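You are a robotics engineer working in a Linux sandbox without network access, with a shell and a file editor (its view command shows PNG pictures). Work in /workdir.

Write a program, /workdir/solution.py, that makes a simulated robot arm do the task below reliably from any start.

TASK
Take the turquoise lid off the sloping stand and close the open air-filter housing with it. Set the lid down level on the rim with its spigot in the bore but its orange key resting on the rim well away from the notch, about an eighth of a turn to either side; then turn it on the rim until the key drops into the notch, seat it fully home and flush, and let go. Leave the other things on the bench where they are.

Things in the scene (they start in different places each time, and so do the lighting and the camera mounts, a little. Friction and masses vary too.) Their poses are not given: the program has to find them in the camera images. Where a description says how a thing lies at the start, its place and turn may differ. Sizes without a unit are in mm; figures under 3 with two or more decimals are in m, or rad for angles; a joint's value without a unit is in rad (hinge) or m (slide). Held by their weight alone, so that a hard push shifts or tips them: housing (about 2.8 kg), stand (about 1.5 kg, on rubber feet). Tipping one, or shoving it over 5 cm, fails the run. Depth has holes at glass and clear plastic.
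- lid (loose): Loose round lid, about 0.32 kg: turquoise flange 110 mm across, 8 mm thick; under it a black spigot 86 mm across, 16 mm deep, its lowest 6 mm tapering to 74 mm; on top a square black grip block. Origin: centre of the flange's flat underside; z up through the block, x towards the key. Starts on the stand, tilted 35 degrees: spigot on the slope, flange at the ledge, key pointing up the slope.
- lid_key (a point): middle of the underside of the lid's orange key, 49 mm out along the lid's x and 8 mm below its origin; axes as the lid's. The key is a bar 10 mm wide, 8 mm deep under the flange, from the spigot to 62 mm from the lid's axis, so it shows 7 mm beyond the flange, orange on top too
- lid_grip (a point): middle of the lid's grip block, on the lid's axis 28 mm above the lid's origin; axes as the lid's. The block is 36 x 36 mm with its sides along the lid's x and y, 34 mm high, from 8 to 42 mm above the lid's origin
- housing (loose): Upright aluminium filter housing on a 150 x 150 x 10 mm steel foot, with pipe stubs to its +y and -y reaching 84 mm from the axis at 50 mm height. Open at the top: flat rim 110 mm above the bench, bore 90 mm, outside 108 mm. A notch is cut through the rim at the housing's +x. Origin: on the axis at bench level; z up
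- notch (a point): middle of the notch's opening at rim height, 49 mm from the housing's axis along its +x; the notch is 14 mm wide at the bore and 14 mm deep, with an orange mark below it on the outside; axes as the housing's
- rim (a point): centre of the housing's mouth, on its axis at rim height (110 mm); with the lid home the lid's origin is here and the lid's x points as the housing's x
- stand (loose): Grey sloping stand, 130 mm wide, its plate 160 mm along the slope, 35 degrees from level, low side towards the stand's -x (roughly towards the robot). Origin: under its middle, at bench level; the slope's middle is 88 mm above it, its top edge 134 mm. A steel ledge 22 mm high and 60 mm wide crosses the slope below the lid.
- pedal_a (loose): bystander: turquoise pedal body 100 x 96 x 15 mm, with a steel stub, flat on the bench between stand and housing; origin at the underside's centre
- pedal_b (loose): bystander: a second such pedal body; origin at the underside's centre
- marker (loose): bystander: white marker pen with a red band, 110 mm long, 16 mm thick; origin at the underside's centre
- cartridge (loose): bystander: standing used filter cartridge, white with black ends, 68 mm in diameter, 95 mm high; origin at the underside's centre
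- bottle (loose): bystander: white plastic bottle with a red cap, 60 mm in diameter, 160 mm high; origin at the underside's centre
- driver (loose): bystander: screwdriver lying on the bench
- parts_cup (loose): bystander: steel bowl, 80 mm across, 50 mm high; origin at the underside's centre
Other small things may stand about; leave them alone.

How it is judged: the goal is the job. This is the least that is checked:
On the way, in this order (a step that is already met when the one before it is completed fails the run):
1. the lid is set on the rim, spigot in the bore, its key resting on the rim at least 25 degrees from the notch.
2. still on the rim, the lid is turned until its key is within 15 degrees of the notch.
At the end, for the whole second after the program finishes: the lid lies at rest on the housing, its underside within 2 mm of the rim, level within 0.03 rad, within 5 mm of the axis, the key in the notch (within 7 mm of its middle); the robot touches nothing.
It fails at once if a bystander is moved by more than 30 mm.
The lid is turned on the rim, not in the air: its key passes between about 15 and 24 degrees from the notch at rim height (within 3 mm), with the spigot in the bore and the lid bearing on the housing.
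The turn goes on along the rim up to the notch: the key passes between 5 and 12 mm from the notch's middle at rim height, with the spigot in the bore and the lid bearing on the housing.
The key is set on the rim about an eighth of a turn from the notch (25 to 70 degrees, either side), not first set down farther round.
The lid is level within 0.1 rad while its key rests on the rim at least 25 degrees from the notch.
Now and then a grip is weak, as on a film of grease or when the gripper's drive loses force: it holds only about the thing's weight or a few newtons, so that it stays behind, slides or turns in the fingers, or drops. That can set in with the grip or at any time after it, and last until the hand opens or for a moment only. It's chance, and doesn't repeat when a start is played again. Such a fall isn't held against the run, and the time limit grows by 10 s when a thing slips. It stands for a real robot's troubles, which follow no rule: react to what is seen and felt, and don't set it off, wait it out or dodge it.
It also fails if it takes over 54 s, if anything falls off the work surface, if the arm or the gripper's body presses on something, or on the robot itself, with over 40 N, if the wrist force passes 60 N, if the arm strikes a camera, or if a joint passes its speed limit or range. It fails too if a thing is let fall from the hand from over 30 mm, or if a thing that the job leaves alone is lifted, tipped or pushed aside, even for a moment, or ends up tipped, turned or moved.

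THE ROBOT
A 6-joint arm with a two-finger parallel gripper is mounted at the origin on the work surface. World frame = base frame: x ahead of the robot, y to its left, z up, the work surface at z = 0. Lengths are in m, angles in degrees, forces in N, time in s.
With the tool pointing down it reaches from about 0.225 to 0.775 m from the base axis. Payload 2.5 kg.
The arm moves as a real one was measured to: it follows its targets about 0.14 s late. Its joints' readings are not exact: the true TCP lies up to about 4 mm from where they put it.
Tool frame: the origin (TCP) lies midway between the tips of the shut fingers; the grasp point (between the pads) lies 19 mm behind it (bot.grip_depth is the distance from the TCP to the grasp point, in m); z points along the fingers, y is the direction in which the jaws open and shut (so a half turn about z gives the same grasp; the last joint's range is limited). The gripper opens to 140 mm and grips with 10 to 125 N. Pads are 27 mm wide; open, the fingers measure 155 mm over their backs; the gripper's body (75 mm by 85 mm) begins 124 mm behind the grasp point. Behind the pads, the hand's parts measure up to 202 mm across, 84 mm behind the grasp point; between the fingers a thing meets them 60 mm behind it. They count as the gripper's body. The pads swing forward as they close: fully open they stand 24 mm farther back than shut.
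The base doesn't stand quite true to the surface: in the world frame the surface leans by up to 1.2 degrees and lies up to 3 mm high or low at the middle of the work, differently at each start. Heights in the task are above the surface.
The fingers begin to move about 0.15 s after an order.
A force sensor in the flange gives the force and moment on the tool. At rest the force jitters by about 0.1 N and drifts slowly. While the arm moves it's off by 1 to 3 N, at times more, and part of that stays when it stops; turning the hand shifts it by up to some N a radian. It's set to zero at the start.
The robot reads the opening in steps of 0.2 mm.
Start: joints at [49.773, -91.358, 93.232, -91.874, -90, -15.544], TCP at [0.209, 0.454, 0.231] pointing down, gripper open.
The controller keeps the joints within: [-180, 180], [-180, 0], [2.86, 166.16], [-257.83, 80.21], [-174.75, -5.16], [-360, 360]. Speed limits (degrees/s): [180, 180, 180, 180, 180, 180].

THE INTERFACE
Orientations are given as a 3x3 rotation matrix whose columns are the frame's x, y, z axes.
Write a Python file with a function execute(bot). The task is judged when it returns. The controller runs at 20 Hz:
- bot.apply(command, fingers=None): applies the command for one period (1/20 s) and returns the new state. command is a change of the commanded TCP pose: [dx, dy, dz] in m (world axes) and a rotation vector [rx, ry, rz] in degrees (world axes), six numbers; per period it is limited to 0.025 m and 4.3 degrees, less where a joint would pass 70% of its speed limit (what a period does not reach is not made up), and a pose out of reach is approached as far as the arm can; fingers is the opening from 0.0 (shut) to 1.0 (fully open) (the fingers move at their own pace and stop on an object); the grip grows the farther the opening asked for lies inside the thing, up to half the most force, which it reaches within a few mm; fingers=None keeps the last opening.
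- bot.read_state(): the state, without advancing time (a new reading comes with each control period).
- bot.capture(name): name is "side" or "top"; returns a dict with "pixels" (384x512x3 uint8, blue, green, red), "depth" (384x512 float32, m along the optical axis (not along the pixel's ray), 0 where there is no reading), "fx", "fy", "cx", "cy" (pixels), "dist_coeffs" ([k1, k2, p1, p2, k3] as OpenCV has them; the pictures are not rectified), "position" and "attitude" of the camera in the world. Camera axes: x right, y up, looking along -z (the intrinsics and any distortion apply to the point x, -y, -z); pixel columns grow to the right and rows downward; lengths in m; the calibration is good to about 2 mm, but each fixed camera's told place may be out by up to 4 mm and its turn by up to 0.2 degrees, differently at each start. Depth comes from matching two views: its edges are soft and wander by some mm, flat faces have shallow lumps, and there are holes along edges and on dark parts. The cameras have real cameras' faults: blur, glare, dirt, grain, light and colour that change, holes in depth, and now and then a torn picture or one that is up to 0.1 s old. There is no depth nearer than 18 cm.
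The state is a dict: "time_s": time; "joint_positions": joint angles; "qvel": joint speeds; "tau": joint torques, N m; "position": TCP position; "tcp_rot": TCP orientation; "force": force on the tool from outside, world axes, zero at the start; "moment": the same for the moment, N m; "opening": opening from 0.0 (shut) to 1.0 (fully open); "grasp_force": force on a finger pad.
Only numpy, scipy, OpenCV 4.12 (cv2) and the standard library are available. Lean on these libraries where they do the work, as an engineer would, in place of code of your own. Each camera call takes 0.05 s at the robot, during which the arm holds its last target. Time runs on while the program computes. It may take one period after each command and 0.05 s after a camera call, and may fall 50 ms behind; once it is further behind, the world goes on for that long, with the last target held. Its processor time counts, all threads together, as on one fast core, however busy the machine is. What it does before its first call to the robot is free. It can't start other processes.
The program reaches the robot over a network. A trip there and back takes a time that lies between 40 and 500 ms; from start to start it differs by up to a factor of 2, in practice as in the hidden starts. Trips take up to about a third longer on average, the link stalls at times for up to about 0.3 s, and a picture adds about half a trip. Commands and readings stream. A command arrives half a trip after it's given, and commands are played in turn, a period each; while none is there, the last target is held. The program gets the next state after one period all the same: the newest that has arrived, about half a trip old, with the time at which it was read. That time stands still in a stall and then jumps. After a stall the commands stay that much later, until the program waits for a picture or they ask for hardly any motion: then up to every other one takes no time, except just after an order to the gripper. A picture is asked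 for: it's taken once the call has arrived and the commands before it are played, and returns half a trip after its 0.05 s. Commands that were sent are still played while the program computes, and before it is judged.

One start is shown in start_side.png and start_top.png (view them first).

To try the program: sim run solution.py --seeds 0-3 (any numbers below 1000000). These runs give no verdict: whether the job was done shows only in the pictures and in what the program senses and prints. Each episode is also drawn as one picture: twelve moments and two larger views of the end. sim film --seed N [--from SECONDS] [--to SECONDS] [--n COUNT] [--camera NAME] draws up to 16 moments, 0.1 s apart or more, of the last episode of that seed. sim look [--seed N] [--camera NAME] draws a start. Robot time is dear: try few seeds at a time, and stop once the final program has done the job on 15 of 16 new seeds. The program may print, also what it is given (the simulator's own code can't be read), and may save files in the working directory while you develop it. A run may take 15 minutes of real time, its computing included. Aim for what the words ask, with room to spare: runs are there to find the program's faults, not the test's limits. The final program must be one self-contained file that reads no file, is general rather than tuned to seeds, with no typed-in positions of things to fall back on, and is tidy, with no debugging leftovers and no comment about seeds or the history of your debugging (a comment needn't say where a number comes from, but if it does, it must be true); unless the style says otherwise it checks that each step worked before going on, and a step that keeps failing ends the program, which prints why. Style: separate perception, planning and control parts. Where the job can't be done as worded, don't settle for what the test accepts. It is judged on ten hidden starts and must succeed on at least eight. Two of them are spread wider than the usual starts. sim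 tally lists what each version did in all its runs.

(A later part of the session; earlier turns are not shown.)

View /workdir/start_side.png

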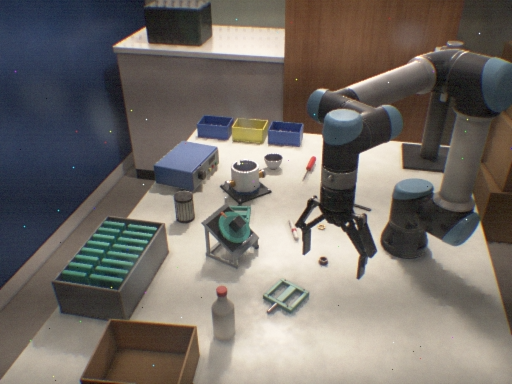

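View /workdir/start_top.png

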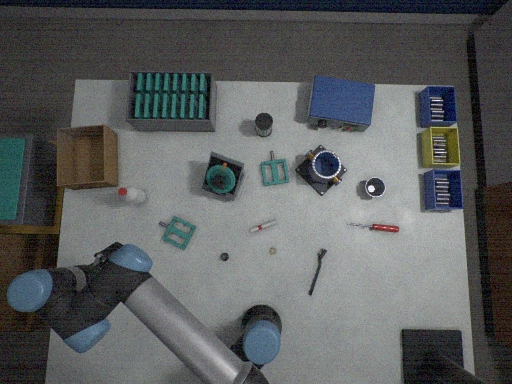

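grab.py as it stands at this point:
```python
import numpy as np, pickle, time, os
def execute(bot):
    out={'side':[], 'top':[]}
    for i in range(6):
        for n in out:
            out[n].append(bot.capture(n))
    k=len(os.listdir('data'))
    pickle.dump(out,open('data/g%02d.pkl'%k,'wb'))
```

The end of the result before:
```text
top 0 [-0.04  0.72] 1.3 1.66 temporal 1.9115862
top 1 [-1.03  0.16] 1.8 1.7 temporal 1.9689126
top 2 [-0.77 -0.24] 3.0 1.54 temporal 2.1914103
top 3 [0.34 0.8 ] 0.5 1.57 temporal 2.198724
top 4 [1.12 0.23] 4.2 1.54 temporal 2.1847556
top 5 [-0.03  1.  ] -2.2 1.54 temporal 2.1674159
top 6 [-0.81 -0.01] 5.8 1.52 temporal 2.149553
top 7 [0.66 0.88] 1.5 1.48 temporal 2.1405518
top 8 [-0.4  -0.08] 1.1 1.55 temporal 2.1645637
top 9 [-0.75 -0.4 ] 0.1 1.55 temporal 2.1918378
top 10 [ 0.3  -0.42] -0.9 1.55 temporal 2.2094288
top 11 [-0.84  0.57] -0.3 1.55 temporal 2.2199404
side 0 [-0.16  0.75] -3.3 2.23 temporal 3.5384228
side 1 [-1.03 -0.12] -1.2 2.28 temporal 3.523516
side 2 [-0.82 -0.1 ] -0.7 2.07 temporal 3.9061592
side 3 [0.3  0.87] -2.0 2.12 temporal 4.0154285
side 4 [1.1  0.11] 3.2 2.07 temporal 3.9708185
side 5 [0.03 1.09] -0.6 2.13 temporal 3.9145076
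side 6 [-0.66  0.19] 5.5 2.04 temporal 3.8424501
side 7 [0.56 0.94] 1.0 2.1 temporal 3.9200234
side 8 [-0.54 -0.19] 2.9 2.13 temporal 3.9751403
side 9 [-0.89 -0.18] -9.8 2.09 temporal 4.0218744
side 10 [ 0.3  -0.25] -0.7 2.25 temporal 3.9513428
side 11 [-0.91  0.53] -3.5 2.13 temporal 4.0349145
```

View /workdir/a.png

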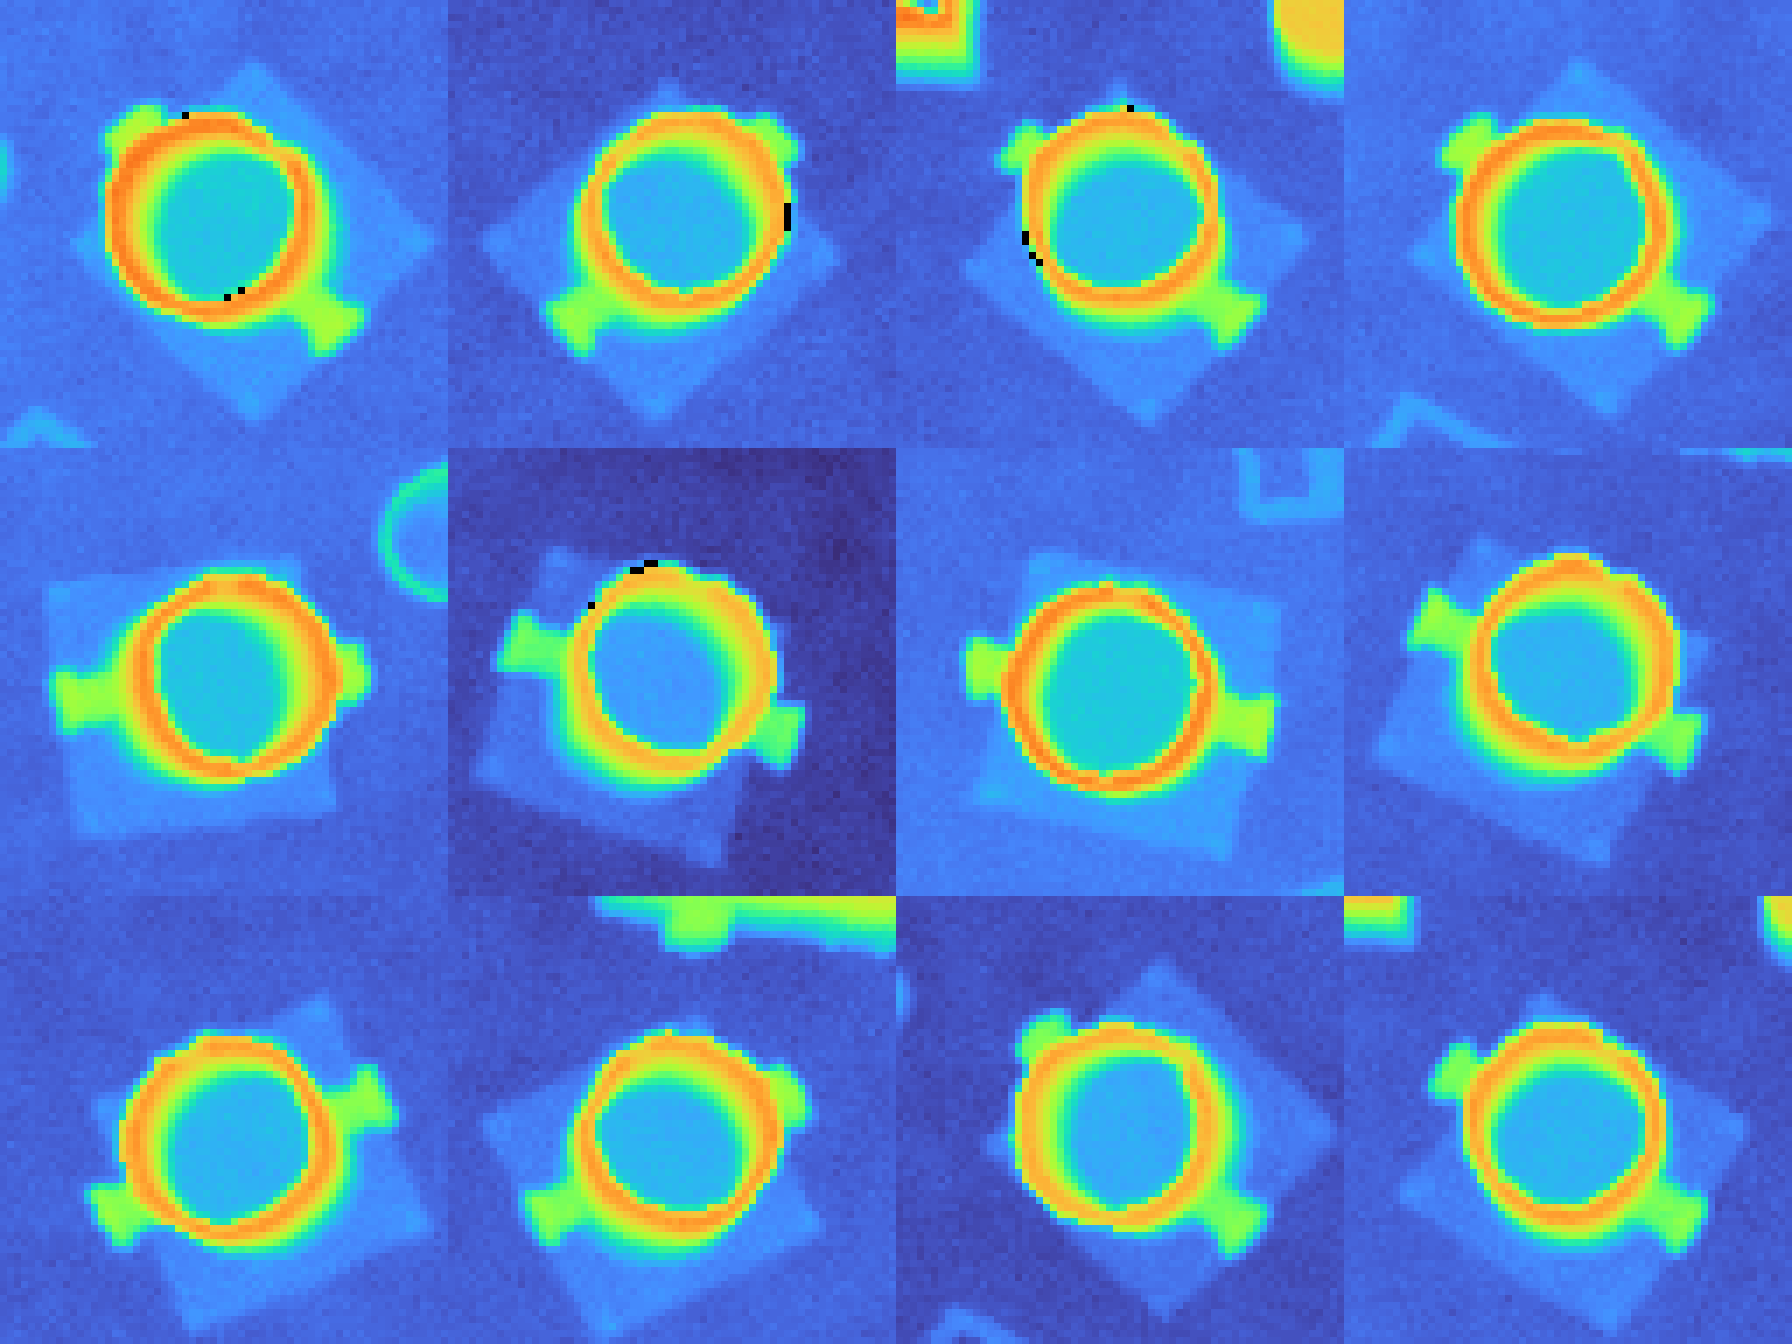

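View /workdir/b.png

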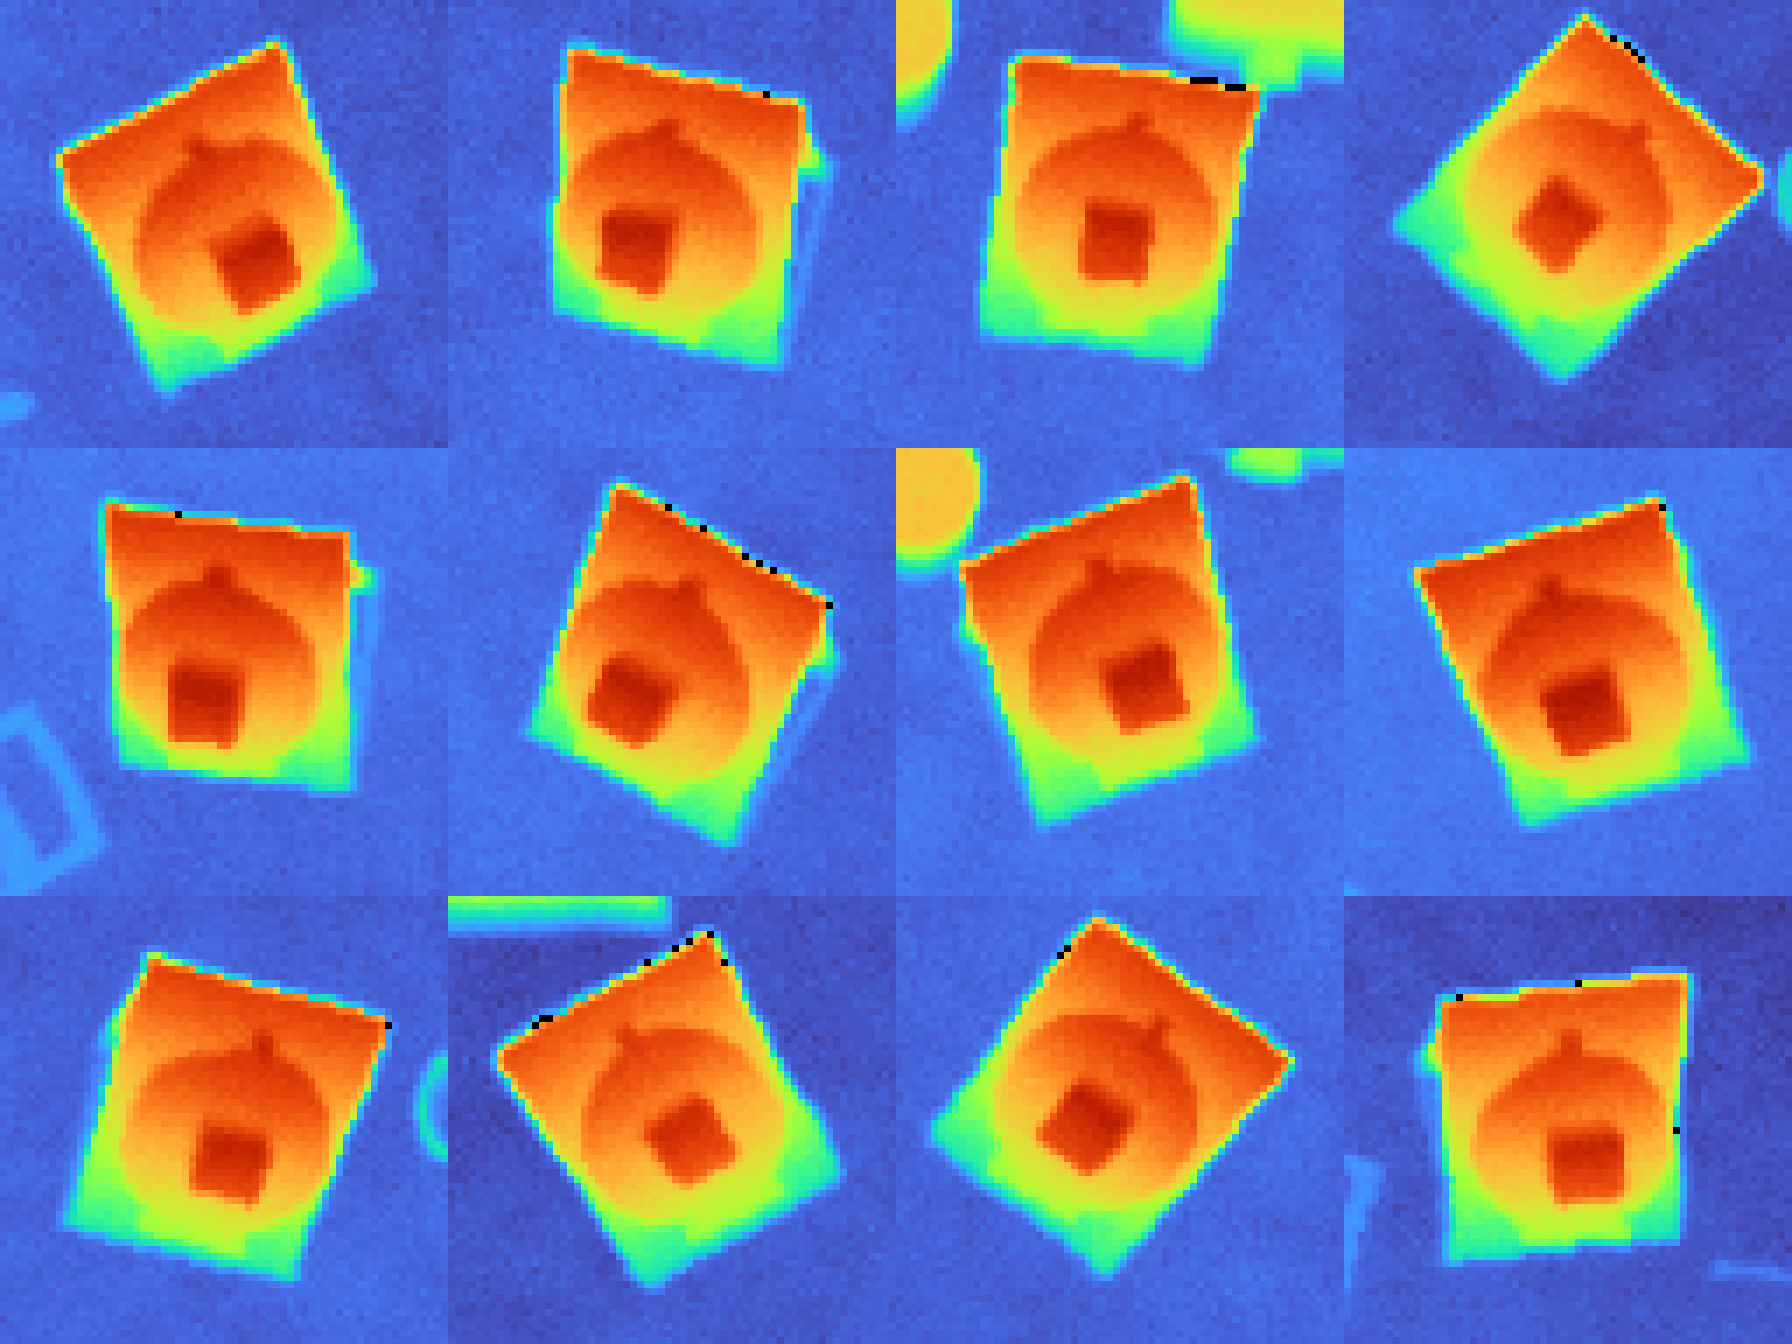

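```bash
cd /workdir; cat > head.py <<'E'
"""Close the air-filter housing with its keyed lid.

Perception finds the bench, the housing and the lid in the camera pictures,
planning turns those into tool poses, and control plays them, feeling its way
wherever the lid touches the housing.  Units are m, rad, N and s.
"""
from collections import deque
from dataclasses import dataclass

import cv2
import numpy as np
from scipy import ndimage, optimize
from scipy.spatial import cKDTree
from scipy.spatial.transform import Rotation

cv2.setNumThreads(1)

DEG = np.pi / 180

FLANGE_RADIUS = 0.055
FLANGE_TOP = 0.008
SPIGOT_DEPTH = 0.016
KEY_DEPTH = 0.008
KEY_RADIUS = 0.049
BLOCK_WIDTH = 0.036
BLOCK_TOP = 0.042

RIM_HEIGHT = 0.110
BORE_RADIUS = 0.045
WALL_RADIUS = 0.054
FOOT_HALF = 0.075
FOOT_TOP = 0.010


class Failure(Exception):
    """A step did not work; the text says why."""


# ------------------------------------------------------------------ geometry

def unit(v):
    return v / np.linalg.norm(v)


def turn(rotvec):
    return Rotation.from_rotvec(rotvec).as_matrix()


def rotvec(matrix):
    return Rotation.from_matrix(matrix).as_rotvec()


def angle_between(a, b):
    return np.arccos(np.clip(unit(a) @ unit(b), -1, 1))


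def axes(z, x_hint=(1.0, 0.0, 0.0)):
    """Rotation matrix with the given z axis and its x as near the hint as can be."""
    z = unit(z)
    y = unit(np.cross(z, x_hint))
    return np.column_stack([np.cross(y, z), y, z])


def polar(radius, angle, height):
    """Points from cylinder coordinates, which are broadcast together."""
    radius, angle, height = np.broadcast_arrays(radius, angle, height)
    return np.stack([radius * np.cos(angle), radius * np.sin(angle), height], -1)


@dataclass
class Pose:
    p: np.ndarray
    R: np.ndarray

    def __matmul__(self, other):
        return Pose(self.p + self.R @ other.p, self.R @ other.R)

    def inverse(self):
        return Pose(-self.R.T @ self.p, self.R.T)

    def world(self, points):
        return np.asarray(points) @ self.R.T + self.p

    def local(self, points):
        return (np.asarray(points) - self.p) @ self.R

    def offset(self, x=0.0, y=0.0, z=0.0, yaw=0.0):
        """This pose shifted along its own axes and turned about its own z."""
        return self @ Pose(np.array([x, y, z]), turn([0, 0, yaw]))

    @property
    def z(self):
        return self.R[:, 2]

    @property
    def yaw(self):
        return np.arctan2(self.R[1, 0], self.R[0, 0])


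E
cat > perc.py <<'E'
# ---------------------------------------------------------------- perception

class View:
    """A few pictures of a still scene from one camera, merged."""

    _rays = {}

    def __init__(self, shots):
        shot = shots[0]
        self.eye = np.array(shot["position"])
        self.camera = Pose(self.eye, np.array(shot["attitude"]) @ np.diag([1.0, -1.0, -1.0]))
        self.K = np.array([[shot["fx"], 0, shot["cx"]], [0, shot["fy"], shot["cy"]], [0, 0, 1]])
        self.distortion = np.array(shot["dist_coeffs"], float)
        self.colour = np.median([s["pixels"] for s in shots], 0).astype(np.float32)

        depths = np.sort([s["depth"] for s in shots], 0)
        holes = (depths <= 0).sum(0)[None]
        last = len(shots) - 1
        middle = [np.minimum((holes + last + k) // 2, last) for k in (0, 1)]
        self.depth = np.mean([np.take_along_axis(depths, m, 0)[0] for m in middle], 0)
        self.valid = self.depth > 0
        self.points = self.camera.world(self.rays() * self.depth[..., None])

    def rays(self):
        key = self.K.tobytes() + self.distortion.tobytes()
        if key not in self._rays:
            rows, cols = self.depth.shape
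            pixels = np.mgrid[:rows, :cols][::-1].reshape(2, -1).T.astype(np.float32)
            flat = cv2.undistortPoints(pixels[:, None], self.K, self.distortion)
            self._rays[key] = np.dstack([flat.reshape(rows, cols, 2), np.ones((rows, cols))])
        return self._rays[key]

    def sample(self, image, points):
        """Values of a one-channel image where the world points appear."""
        seen = self.camera.local(points).reshape(-1, 3)
        pixels = cv2.projectPoints(seen, np.zeros(3), np.zeros(3), self.K, self.distortion)[0]
        values = ndimage.map_coordinates(image, pixels[:, 0, ::-1].T, order=1, mode="nearest")
        return values.reshape(np.shape(points)[:-1])

    def hidden(self, points, margin):
        """Whether something stands in front of the points by more than the margin."""
        depth = np.where(self.valid, self.depth, 10.0)
        return self.sample(depth, points) < self.camera.local(points)[..., 2] - margin

    def balance(self, bench):
        """Make the colour cues, taking the bare bench as neutral."""
        bare = self.valid & in_reach(self.points) & (np.abs(bench.local(self.points)[..., 2]) < 0.008)
        blue, green, red = cv2.split(self.colour / np.median(self.colour[bare], 0))
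        self.light = (blue + green + red) / 3
        self.turquoise = np.minimum(green - red, 3 * green - 2 * blue - red)
        self.orange = red - green
        self.blue = blue - red
        soft = [cv2.GaussianBlur(c, (0, 0), 0.7) for c in (self.turquoise, self.light)]
        self.is_turquoise = self.valid & (soft[0] > 0.02 + 0.13 * soft[1])
        return self


def in_reach(points):
    distance = np.hypot(points[..., 0], points[..., 1])
    return (distance > 0.2) & (distance < 0.8) & (points[..., 0] > 0)


def fit_plane(points, tolerances):
    """Plane through most of the points, as a pose at their middle with z upward."""
    kept = points
    for tolerance in tolerances:
        middle = kept.mean(0)
        normal = np.linalg.eigh(np.cov(kept.T))[1][:, 0]
        near = np.abs((points - middle) @ normal) < tolerance
        if near.sum() >= 10:
            kept = points[near]
    return Pose(middle, axes(normal if normal[2] > 0 else -normal))


def edge_positions(profiles, positions):
    """Place and steepness of the steepest rise along each row of profiles."""
    slope = np.gradient(profiles, axis=1)
    steepest = slope.max(1)
    peak = positions[slope.argmax(1)]
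    weight = np.clip(slope - 0.5 * steepest[:, None], 1e-9, None)
    weight *= np.abs(positions - peak[:, None]) < 0.004
    return weight @ positions / weight.sum(1), steepest


def robust_solve(matrix, values, scale):
    """Outlier-resistant solution of a linear system, and its residuals."""
    fit = optimize.least_squares(lambda x: (matrix @ x - values) / scale, np.zeros(matrix.shape[1]),
                                 jac=lambda x: matrix / scale, loss="cauchy", x_scale="jac")
    return fit.x, fit.fun * scale


def find_bench(view):
    points = view.points[view.valid & in_reach(view.points)][::3]
    return fit_plane(points[np.abs(points[:, 2]) < 0.025], (0.01, 0.006, 0.004, 0.004))


def find_housing(view, bench):
    """Pose of the rim's centre, with x towards the notch."""
    rim = fit_bore(view, locate_rim(view, bench))
    rim = fit_foot(view, rim.offset(yaw=stub_yaw(view, rim)))
    other = rim.offset(yaw=np.pi)
    return rim if notch_evidence(view, rim) > notch_evidence(view, other) else other


def locate_rim(view, bench):
    """Find a ring at rim height with nothing that high inside or around it."""
    cell, half = 0.003, 300
    points = bench.local(view.points[view.valid & in_reach(view.points)])
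    points = points[(points[:, 2] > RIM_HEIGHT - 0.03) & (points[:, 2] < RIM_HEIGHT + 0.06)]
    index = np.clip(np.round(points[:, :2] / cell).astype(int) + half, 0, 2 * half)
    high = np.zeros((2 * half + 1,) * 2, np.float32)
    high[index[:, 0], index[:, 1]] = 1
    high = cv2.morphologyEx(high, cv2.MORPH_CLOSE, np.ones((2, 2)))
    radius = np.hypot(*np.mgrid[-25:26, -25:26]) * cell
    ring = np.abs(radius - (BORE_RADIUS + WALL_RADIUS) / 2) < 0.005
    inside, outside = radius < 0.036, (radius > 0.063) & (radius < 0.074)
    match = cv2.filter2D(high, -1, ring / ring.sum() - inside / inside.sum() - outside / outside.sum())
    if match.max() < 0.45:
        raise Failure("the housing is not to be seen")
    x, y = (np.array(np.unravel_index(match.argmax(), match.shape)) - half) * cell
    return bench.offset(x, y, RIM_HEIGHT)


def fit_bore(view, rim):
    """Centre the pose on the edge between the dark bore and the bright rim."""
    angles = np.arange(0, 360, 4) * DEG
    shade = np.log(view.light + 0.05)
    for reach in (0.010, 0.006):
        radii = BORE_RADIUS + np.arange(-reach, reach, 0.0005)
        profiles = view.sample(shade, rim.world(polar(radii, angles[:, None], 0.0)))
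        edge, _ = edge_positions(profiles, radii)
        (x, y, _), _ = robust_solve(polar(1.0, angles, 1.0), edge - BORE_RADIUS, 0.001)
        rim = rim.offset(x, y)
    return rim


def stub_yaw(view, rim):
    """Turn, up to a half turn, that puts the pipe stubs on the y axis."""
    x, y, z = rim.local(view.points[view.valid]).T
    radius, height = np.hypot(x, y), z + RIM_HEIGHT
    stub = (radius > 0.064) & (radius < 0.088) & (height > 0.040) & (height < 0.075)
    yaws = np.arange(180) * DEG
    votes = np.exp(8 * np.cos(2 * (np.arctan2(y[stub], x[stub]) - yaws[:, None]))).sum(1)
    return yaws[votes.argmax()] - np.pi / 2


def fit_foot(view, rim):
    """Turn the pose to the sides of the dark square foot."""
    along = np.tile(np.linspace(-0.066, 0.066, 34), 4)
    side = np.repeat(np.arange(4), 34) * np.pi / 2
    normal, tangent = polar(1.0, side, 0.0), polar(1.0, side + np.pi / 2, 0.0)
    shade = np.log(view.light + 0.05)
    for reach in (0.014, 0.008, 0.006):
        foot = rim.offset(z=-RIM_HEIGHT)
        outline = FOOT_HALF * normal + along[:, None] * tangent
        faces_away = normal @ foot.local(view.eye) < FOOT_HALF
        outline[:, 2] = FOOT_TOP * faces_away
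        steps = np.arange(-reach, reach, 0.0005)
        profiles = view.sample(shade, foot.world(outline[:, None] + steps[:, None] * normal[:, None]))
        edge, steepness = edge_positions(profiles, steps)
        good = ~view.hidden(foot.world(outline - 0.004 * normal), 0.02)
        good &= ~view.hidden(foot.world(outline + 0.004 * normal), 0.02)
        good &= steepness > 0.3 * np.percentile(steepness, 75)
        if good.sum() < 20:
            raise Failure("the housing's foot is not to be seen")
        matrix = np.column_stack([normal[:, :2], -along, np.ones_like(along)])
        (x, y, yaw, size), _ = robust_solve(matrix[good], edge[good], 0.001)
        rim = rim.offset(yaw=yaw)
    DBG['foot']=np.array([x,y,size])*1e3
    return rim


def notch_evidence(view, rim):
    """How much the rim at +x looks cut away and marked orange, against the rest of the rim."""
    angles = np.arange(0, 360, 3) * DEG

    def standing_out(image, radii, heights, sign):
        grid = polar(np.array(radii)[:, None, None], angles, np.array(heights)[:, None])
        ring = view.sample(image, rim.world(grid)).mean((0, 1))
        ring = ndimage.uniform_filter1d(ring, 5, mode="wrap") - ndimage.median_filter(ring, 21, mode="wrap")
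        return sign * ring[0] / ring.std()

    height = np.where(view.valid, rim.local(view.points)[..., 2], 0.0)
    top = (0.047, 0.0495, 0.052)
    e=(standing_out(view.light, top, [0.0], -1), standing_out(np.clip(height, -0.03, 0.01), top, [0.0], -1),
            standing_out(view.orange, (0.052, 0.055), (-0.014, -0.02, -0.026), 1))
    DBG.setdefault('notch',[]).append(np.round(e,1))
    return sum(e)


def find_lid(view):
    """Pose of the lid lying block upward anywhere in reach."""
    points = view.points[view.is_turquoise & in_reach(view.points) & (view.points[..., 2] < 0.2)]
    everything = view.points[view.valid & ~view.is_turquoise & in_reach(view.points)]
    if len(points) < 100:
        raise Failure("the lid is not to be seen")
    tree, others = cKDTree(points), cKDTree(everything, balanced_tree=False)
    seeds = points[np.unique(np.round(points / 0.05), axis=0, return_index=True)[1]]
    best, best_score, tried = None, 0.35, []
    for centre in seeds:
        for _ in range(5):
            near = points[tree.query_ball_point(centre, 0.065)]
            centre = near.mean(0)
        if len(near) < 100 or any(np.linalg.norm(centre - c) < 0.005 for c in tried):
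            continue
        tried.append(centre)
        face = fit_plane(near, (0.008, 0.005, 0.004))
        score = lid_likeness(face.local(near), face.local(everything[others.query_ball_point(face.p, 0.06)]))
        DBG.setdefault('like',[]).append(round(score,2))
        if score > best_score:
            best, best_score = face, score
    if best is None:
        raise Failure("the lid is not to be seen lying block upward")
    return fit_key(view, fit_flange(view, best.offset(z=-FLANGE_TOP)))


def lid_likeness(turquoise, other):
    """From 0 to 1: a flat turquoise ring with a block of another colour standing on it."""
    x, y, z = turquoise.T
    on_ring = (np.abs(z) < 0.005) & (np.hypot(x, y) > 0.03) & (np.hypot(x, y) < FLANGE_RADIUS)
    sectors = np.histogram(np.arctan2(y, x)[on_ring], 12, (-np.pi, np.pi))[0]
    middle = other[np.hypot(other[:, 0], other[:, 1]) < 0.025]
    block = np.abs(middle[:, 2] - (BLOCK_TOP - FLANGE_TOP)) < 0.01
    return np.mean(sectors >= 8) * np.mean(np.abs(z) < 0.005) * min(1.0, block.sum() / 50)


def fit_flange(view, lid):
    """Refine a lid pose: the flange's plane from depth and its centre from its outline."""
    points = view.points[view.is_turquoise]
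    angles = np.arange(0, 360, 4) * DEG
    outward = polar(1.0, angles, 0.0)
    for reach in (0.016, 0.009, 0.006):
        x, y, z = lid.local(points).T
        top = (np.hypot(x, y) < 0.050) & (np.hypot(x, y) > 0.028) & (np.abs(z - FLANGE_TOP) < 1.5 * reach)
        if top.sum() < 40:
            raise Failure("the lid's flange is not where it should be")
        face = fit_plane(points[top], (0.008, 0.006, 0.005))
        lid = Pose(lid.p - (face.local(lid.p)[2] + FLANGE_TOP) * face.z, axes(face.z, lid.R[:, 0]))

        faces_away = outward @ lid.local(view.eye) < FLANGE_RADIUS
        height = FLANGE_TOP * faces_away
        radii = FLANGE_RADIUS + np.arange(-reach, reach, 0.0005)
        profiles = view.sample(view.turquoise, lid.world(polar(radii, angles[:, None], height[:, None])))
        edge, steepness = edge_positions(-profiles, radii)
        good = steepness > 0.4 * np.percentile(steepness, 75)
        for margin in (-0.004, 0.004):
            good &= ~view.hidden(lid.world(polar(FLANGE_RADIUS + margin, angles, FLANGE_TOP)), 0.015)
        if good.sum() < 25:
            raise Failure("too little of the lid's outline is to be seen")
        (x, y, size), res = robust_solve(polar(1.0, angles[good], 1.0), edge[good] - FLANGE_RADIUS, 0.001)
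        lid = lid.offset(x, y)
    DBG['flange']=(int(good.sum()),int(top.sum()),round(size*1e3,1),round(np.median(abs(res))*1e3,2))
    return lid


def fit_key(view, lid):
    """Turn a lid pose so that its x points at the orange key."""
    angles = np.arange(360) * DEG
    grid = polar(np.linspace(0.045, 0.060, 6)[:, None], angles, FLANGE_TOP)
    ring = ndimage.gaussian_filter1d(view.sample(view.orange, lid.world(grid)).mean(0), 2, mode="wrap")
    window = np.arange(-12, 13) + ring.argmax()
    weight = np.clip(ring.take(window, mode="wrap") - (ring.max() + np.median(ring)) / 2, 0, None)
    DBG['key']=round(float(ring.max()),2),round(float(np.median(ring)),2)
    if ring.max() < 0:
        raise Failure("the lid's key is not to be seen")
    return lid.offset(yaw=weight @ window / weight.sum() * DEG)


E
cat > t1.py <<'E'
import pickle,time,sys
DBG={}
exec(open('head.py').read()+open('perc.py').read())
np.set_printoptions(precision=1,suppress=True,linewidth=200)
def draw(v,pts,im,col):
    px=cv2.projectPoints(v.camera.local(pts),np.zeros(3),np.zeros(3),v.K,v.distortion)[0][:,0]
    for p in px: cv2.circle(im,tuple(((p+.5)*6-.5).round().astype(int)),1,col,-1)
    return px.mean(0)
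A=np.arange(0,360,10)*DEG
def crop(im,c): 
    x,y=(c*6).astype(int); return im[y-170:y+170,x-170:x+170]
if __name__=='__main__':
  out=[]
  for k in range(12):
    D=pickle.load(open('data/g%02d.pkl'%k,'rb'))
    for fr in (D['top'][:3],D['top'][-2:]):
        DBG.clear(); t=time.process_time()
        v=View(fr); t1=time.process_time(); b=find_bench(v); v.balance(b); t2=time.process_time(); h=find_housing(v,b); t3=time.process_time(); l=find_lid(v); t4=time.process_time()
        print(k,'H',h.p*1e3,round(h.yaw/DEG,1),'L',l.p*1e3,round(b.local(l.p)[2]*1e3,1),'yaw',round(l.yaw/DEG,1),'slope',round(np.arctan2(-l.z[1],-l.z[0])/DEG,1),'tilt',round(angle_between(l.z,b.z)/DEG,1),np.diff([t,t1,t2,t3,t4])*1e3)
        print('     ',DBG['foot'],*DBG['notch'],[float(x) for x in sorted(DBG['like'])[-3:]],DBG['flange'],DBG['key'])
    s=View(D['side'][:2]).balance(b); ls=fit_flange(s,l); print('     side',(ls.p-l.p)*1e3,angle_between(ls.z,l.z)/DEG,DBG['flange'])
    im=cv2.resize(v.colour.astype(np.uint8),None,fx=6,fy=6,interpolation=cv2.INTER_CUBIC)
    c=draw(v,h.world(polar(.045,A,0)),im,(0,255,0)); draw(v,h.world(polar(np.linspace(.055,.07,5),0,0)),im,(0,0,255))
    c2=draw(v,l.world(polar(.055,A,.008)),im,(0,255,255)); draw(v,l.world(polar(np.linspace(.04,.07,5),0,.008)),im,(255,0,0)); draw(v,l.world(polar(.0255,np.arange(45,360,90)*DEG,.042)),im,(0,0,255))
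    out+= [crop(im,c),crop(im,c2)]
  cv2.imwrite('a.png',np.vstack([np.hstack(out[i*6:i*6+6]) for i in range(4)]))
E
OMP_NUM_THREADS=1 python3 t1.py
```

View /workdir/a.png

```text
0 H [505.  290.  114.8] -44.5 L [ 476.7 -111.8  101.7] 101.8 yaw 27.8 slope 27.8 tilt 34.3 [299.2  28.  123.7  64.6]
      [ 1.   0.2 -0.3] [3.7 3.8 4.3] [ 0.2 -0.7  0. ] [0.0, 0.0, 0.7] (90, 303, np.float64(-0.8), np.float64(0.85)) (0.16, -0.21)
0 H [505.  290.  114.9] -44.5 L [ 476.5 -111.8  101.8] 101.9 yaw 27.6 slope 27.7 tilt 33.8 [153.3  26.1 117.5  62.6]
      [ 1.   0.2 -0.3] [3.7 3.8 4.3] [ 0.2 -0.3  0. ] [0.0, 0.0, 0.68] (90, 300, np.float64(-0.6), np.float64(0.79)) (0.16, -0.21)
     side [-4.9 -6.  -9.2] 1.9077237013706876 (65, 91, np.float64(0.3), np.float64(2.36))
1 H [ 605.6 -168.4  109.3] 41.2 L [542.6 316.3 103. ] 101.2 yaw -15.3 slope -14.7 tilt 35.2 [113.8  22.5  98.8  45.7]
      [ 0.1 -0.9 -0.7] [3.5 4.4 2.8] [-0.6  0.3  0.6] [0.0, 0.0, 0.77] (90, 284, np.float64(-0.4), np.float64(0.72)) (0.12, -0.16)
1 H [ 605.7 -168.4  109.3] 41.2 L [542.7 316.4 102.9] 101.1 yaw -15.2 slope -14.7 tilt 34.4 [39.4 21.2 95.1 46.8]
      [ 0.1 -0.9 -0.7] [3.5 3.2 2.9] [-0.6  1.5  0.6] [0.0, 0.0, 0.69] (90, 286, np.float64(-0.7), np.float64(0.8)) (0.13, -0.16)
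     side [ 1.6 -6.5 -4. ] 2.1715823285513007 (78, 378, np.float64(-1.2), np.float64(0.68))
2 H [649.7 104.3 110.7] -38.7 L [ 659.3 -131.2  102. ] 100.5 yaw -8.0 slope -9.6 tilt 33.8 [59.6 22.1 99.6 45.4]
      [ 0.1  0.7 -1.1] [3.1 4.  4. ] [-0.   0.7  0.2] [0.0, 0.0, 0.82] (90, 342, np.float64(-0.9), np.float64(0.41)) (0.07, -0.18)
2 H [649.7 104.3 110.7] -38.8 L [ 659.5 -131.3  101.8] 100.3 yaw -8.0 slope -8.5 tilt 33.2 [45.  23.2 95.2 44.9]
      [ 0.2  0.7 -1.1] [3.1 2.6 4.2] [-0.1  0.1 -0.1] [0.0, 0.0, 0.83] (90, 339, np.float64(-0.9), np.float64(0.39)) (0.08, -0.18)
     side [ 5.6  0.6 -4.4] 4.186467984823887 (74, 190, np.float64(-1.7), np.float64(0.81))
3 H [420.4 249.  113.4] -37.6 L [ 563.6 -261.2   98.4] 101.3 yaw -41.4 slope -40.2 tilt 34.3 [ 65.5  24.  105.5  50.2]
      [ 0.2 -0.1 -0.5] [4.1 4.  3.9] [-0.4 -0.8 -0.6] [0.0, 0.0, 0.73] (90, 357, np.float64(-0.1), np.float64(0.74)) (0.16, -0.24)
3 H [420.4 249.1 113.4] -37.6 L [ 563.8 -261.1   98.1] 100.9 yaw -41.7 slope -40.2 tilt 33.7 [ 37.6  22.3 118.7  51.3]
      [ 0.1 -0.2 -0.6] [4.2 4.7 3.8] [-0.2  0.2 -0.6] [0.0, 0.0, 0.71] (90, 355, np.float64(-0.0), np.float64(0.6)) (0.15, -0.25)
     side [ 3.2  3.6 -1.7] 4.914764090021434 (90, 226, np.float64(-1.0), np.float64(0.98))
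4 H [ 502.5 -305.7  113.1] 7.7 L [402.4 277.8 104.3] 101.1 yaw -5.9 slope -4.4 tilt 34.1 [ 79.3  21.5 100.6  49.4]
      [-0.2 -0.6 -0.8] [3.5 3.6 4.4] [ 0.   2.7 -0.1] [0.0, 0.0, 0.75] (89, 278, np.float64(-1.1), np.float64(0.75)) (0.22, -0.16)
4 H [ 502.4 -305.7  113.1] 7.6 L [402.3 277.8 104.2] 100.9 yaw -6.2 slope -5.4 tilt 34.4 [ 44.5  19.1 102.5  44. ]
      [-0.3 -0.6 -0.9] [3.6 1.6 4.4] [-0.   2.9 -0.1] [0.0, 0.0, 0.77] (90, 276, np.float64(-0.7), np.float64(0.81)) (0.21, -0.16)
     side [-0.9  4.9 -0.6] 0.2935180246133562 (74, 342, np.float64(-1.7), np.float64(0.82))
5 H [ 586.4 -255.8  103.2] -19.7 L [573.8 242.7 102.6] 100.6 yaw -31.4 slope -26.5 tilt 34.8 [48.8 19.7 77.6 37.9]
      [ 1.  -0.2 -0.9] [0.8 4.3 3.6] [ 0.1 -0.7  0. ] [0.0, 0.0, 0.73] (89, 291, np.float64(-1.4), np.float64(0.64)) (0.17, -0.22)
5 H [ 586.4 -255.8  103.2] -19.7 L [573.9 242.5 103.1] 101.1 yaw -31.7 slope -28.2 tilt 35.2 [35.1 19.3 85.7 43.5]
      [ 0.9 -0.2 -1. ] [0.8 4.3 3.6] [ 0.2 -0.2  0. ] [0.0, 0.0, 0.74] (89, 290, np.float64(-1.0), np.float64(0.7)) (0.17, -0.23)
     side [0.1 1.5 2.6] 0.6200465014487309 (86, 406, np.float64(-1.2), np.float64(0.51))
6 H [469.3 142.3 116.2] -11.3 L [ 635.7 -139.7  104.4] 100.5 yaw 22.3 slope 21.7 tilt 34.5 [57.8 20.1 85.7 44.4]
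      [ 0.4 -0.  -1. ] [4.2 3.5 2.1] [-0.5  0.  -0.3] [0.0, 0.0, 0.72] (90, 326, np.float64(-1.0), np.float64(0.98)) (0.18, -0.24)
6 H [469.3 142.2 116.2] -11.4 L [ 636.1 -139.9  104.5] 100.6 yaw 23.0 slope 23.3 tilt 34.8 [32.6 20.6 89.9 48.6]
      [ 0.4 -0.  -1. ] [4.1 3.4 2.9] [-0.5  1.3  0.5] [0.0, 0.0, 0.7] (90, 317, np.float64(-0.7), np.float64(0.7)) (0.16, -0.23)
     side [ 1.7  2.4 -0.6] 1.8691131839013848 (70, 121, np.float64(-0.4), np.float64(1.53))
7 H [ 617.5 -224.3  109.3] -25.0 L [453.1 246.3 106.2] 101.5 yaw 17.9 slope 21.0 tilt 34.4 [58.8 19.8 93.9 41. ]
      [ 0.4 -0.6 -0.9] [1.4 4.4 3.3] [-0.4 -0.5 -0. ] [0.0, 0.0, 0.75] (90, 335, np.float64(-0.3), np.float64(0.48)) (0.15, -0.17)
7 H [ 617.5 -224.3  109.3] -25.0 L [453.1 246.2 106.7] 101.9 yaw 17.9 slope 21.6 tilt 34.5 [39.  18.6 85.9 48.5]
      [ 0.4 -0.6 -1. ] [1.4 3.5 3.1] [-0.5 -0.6 -0.1] [0.0, 0.0, 0.72] (90, 323, np.float64(-0.2), np.float64(0.36)) (0.15, -0.17)
     side [ 4.5  1.4 -1.6] 1.25948360381021 (69, 192, np.float64(-1.9), np.float64(0.97))
8 H [536.7 262.6 110.4] 26.4 L [ 566.  -276.   101.2] 100.3 yaw -11.2 slope -13.1 tilt 36.7 [ 87.3  33.  115.1  57.8]
      [ 0.4  0.3 -1.1] [1.6 3.9 3.2] [ 0.7 -0.   0.1] [0.0, 0.0, 0.77] (90, 336, np.float64(-0.5), np.float64(0.44)) (0.13, -0.22)
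8 H [536.7 262.6 110.4] 26.4 L [ 566.1 -276.2  101.8] 100.9 yaw -11.1 slope -12.5 tilt 35.7 [41.8 21.2 97.1 45.7]
      [ 0.5  0.3 -1. ] [1.6 3.3 2.9] [ 0.7 -0.2  0.2] [0.0, 0.0, 0.77] (90, 341, np.float64(-0.8), np.float64(0.41)) (0.14, -0.21)
     side [-3.6 -0.8  2.4] 1.9536724008986677 (79, 171, np.float64(-0.7), np.float64(0.68))
9 H [ 640.3 -195.8  109.7] 25.4 L [615.4 183.6  98.2] 100.9 yaw 29.7 slope 26.8 tilt 34.3 [49.9 22.  97.  41.4]
      [ 0.4 -0.8 -1. ] [4.4 2.4 1.3] [-0.8  0.3  0.7] [0.0, 0.0, 0.73] (90, 352, np.float64(-0.5), np.float64(1.14)) (0.17, -0.27)
9 H [ 640.3 -195.8  109.6] 25.4 L [615.3 184.3  98.2] 100.9 yaw 28.6 slope 26.9 tilt 34.3 [36.8 18.8 90.3 39.4]
      [ 0.6 -0.7 -0.9] [4.2 2.2 1.7] [-0.9 -0.3  0.7] [0.0, 0.0, 0.73] (90, 349, np.float64(0.0), np.float64(0.87)) (0.17, -0.27)
     side [ -1.4   1.  -10.2] 2.686586126510184 (65, 153, np.float64(-0.6), np.float64(0.76))
10 H [425.1 333.2 106.3] -43.0 L [ 550.  -216.2  102.2] 101.3 yaw -38.7 slope -37.9 tilt 34.6 [61.1 22.8 95.8 49. ]
      [-0.2  0.9 -0.7] [1.5 3.1 4.6] [ 0.5  0.3 -0.1] [0.0, 0.0, 0.77] (90, 347, np.float64(-0.8), np.float64(0.43)) (0.12, -0.21)
10 H [425.1 333.2 106.3] -42.9 L [ 549.9 -216.2  102.6] 101.7 yaw -38.5 slope -37.7 tilt 34.7 [36.6 19.5 91.9 40.7]
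      [-0.2  0.9 -0.7] [1.9 2.4 4.8] [ 0.7 -0.1  0. ] [0.0, 0.0, 0.76] (90, 345, np.float64(-0.7), np.float64(0.39)) (0.11, -0.23)
     side [ 8.6  0.9 -0.3] 1.621852831622939 (90, 208, np.float64(-1.5), np.float64(1.01))
11 H [629.6 100.3 108.8] -32.5 L [ 527.5 -226.1   98.2] 101.2 yaw 9.2 slope 8.7 tilt 35.4 [58.4 21.7 87.9 40.3]
      [ 1.  -0.1 -0.9] [3.2 4.1 2.7] [-0.9  0.2 -0.5] [0.0, 0.0, 0.68] (90, 301, np.float64(-0.4), np.float64(0.69)) (0.18, -0.27)
11 H [629.6 100.3 108.7] -32.5 L [ 527.6 -225.9   98.3] 101.3 yaw 9.2 slope 10.3 tilt 35.2 [60.7 21.4 84.4 45. ]
      [ 1.  -0.2 -0.8] [3.2 4.5 2.5] [-0.9  0.4 -0.5] [0.0, 0.0, 0.7] (90, 299, np.float64(-0.5), np.float64(0.65)) (0.19, -0.26)
     side [ 0.8 -0.1 -7.1] 3.639979230855623 (73, 116, np.float64(1.7), np.float64(1.68))
```

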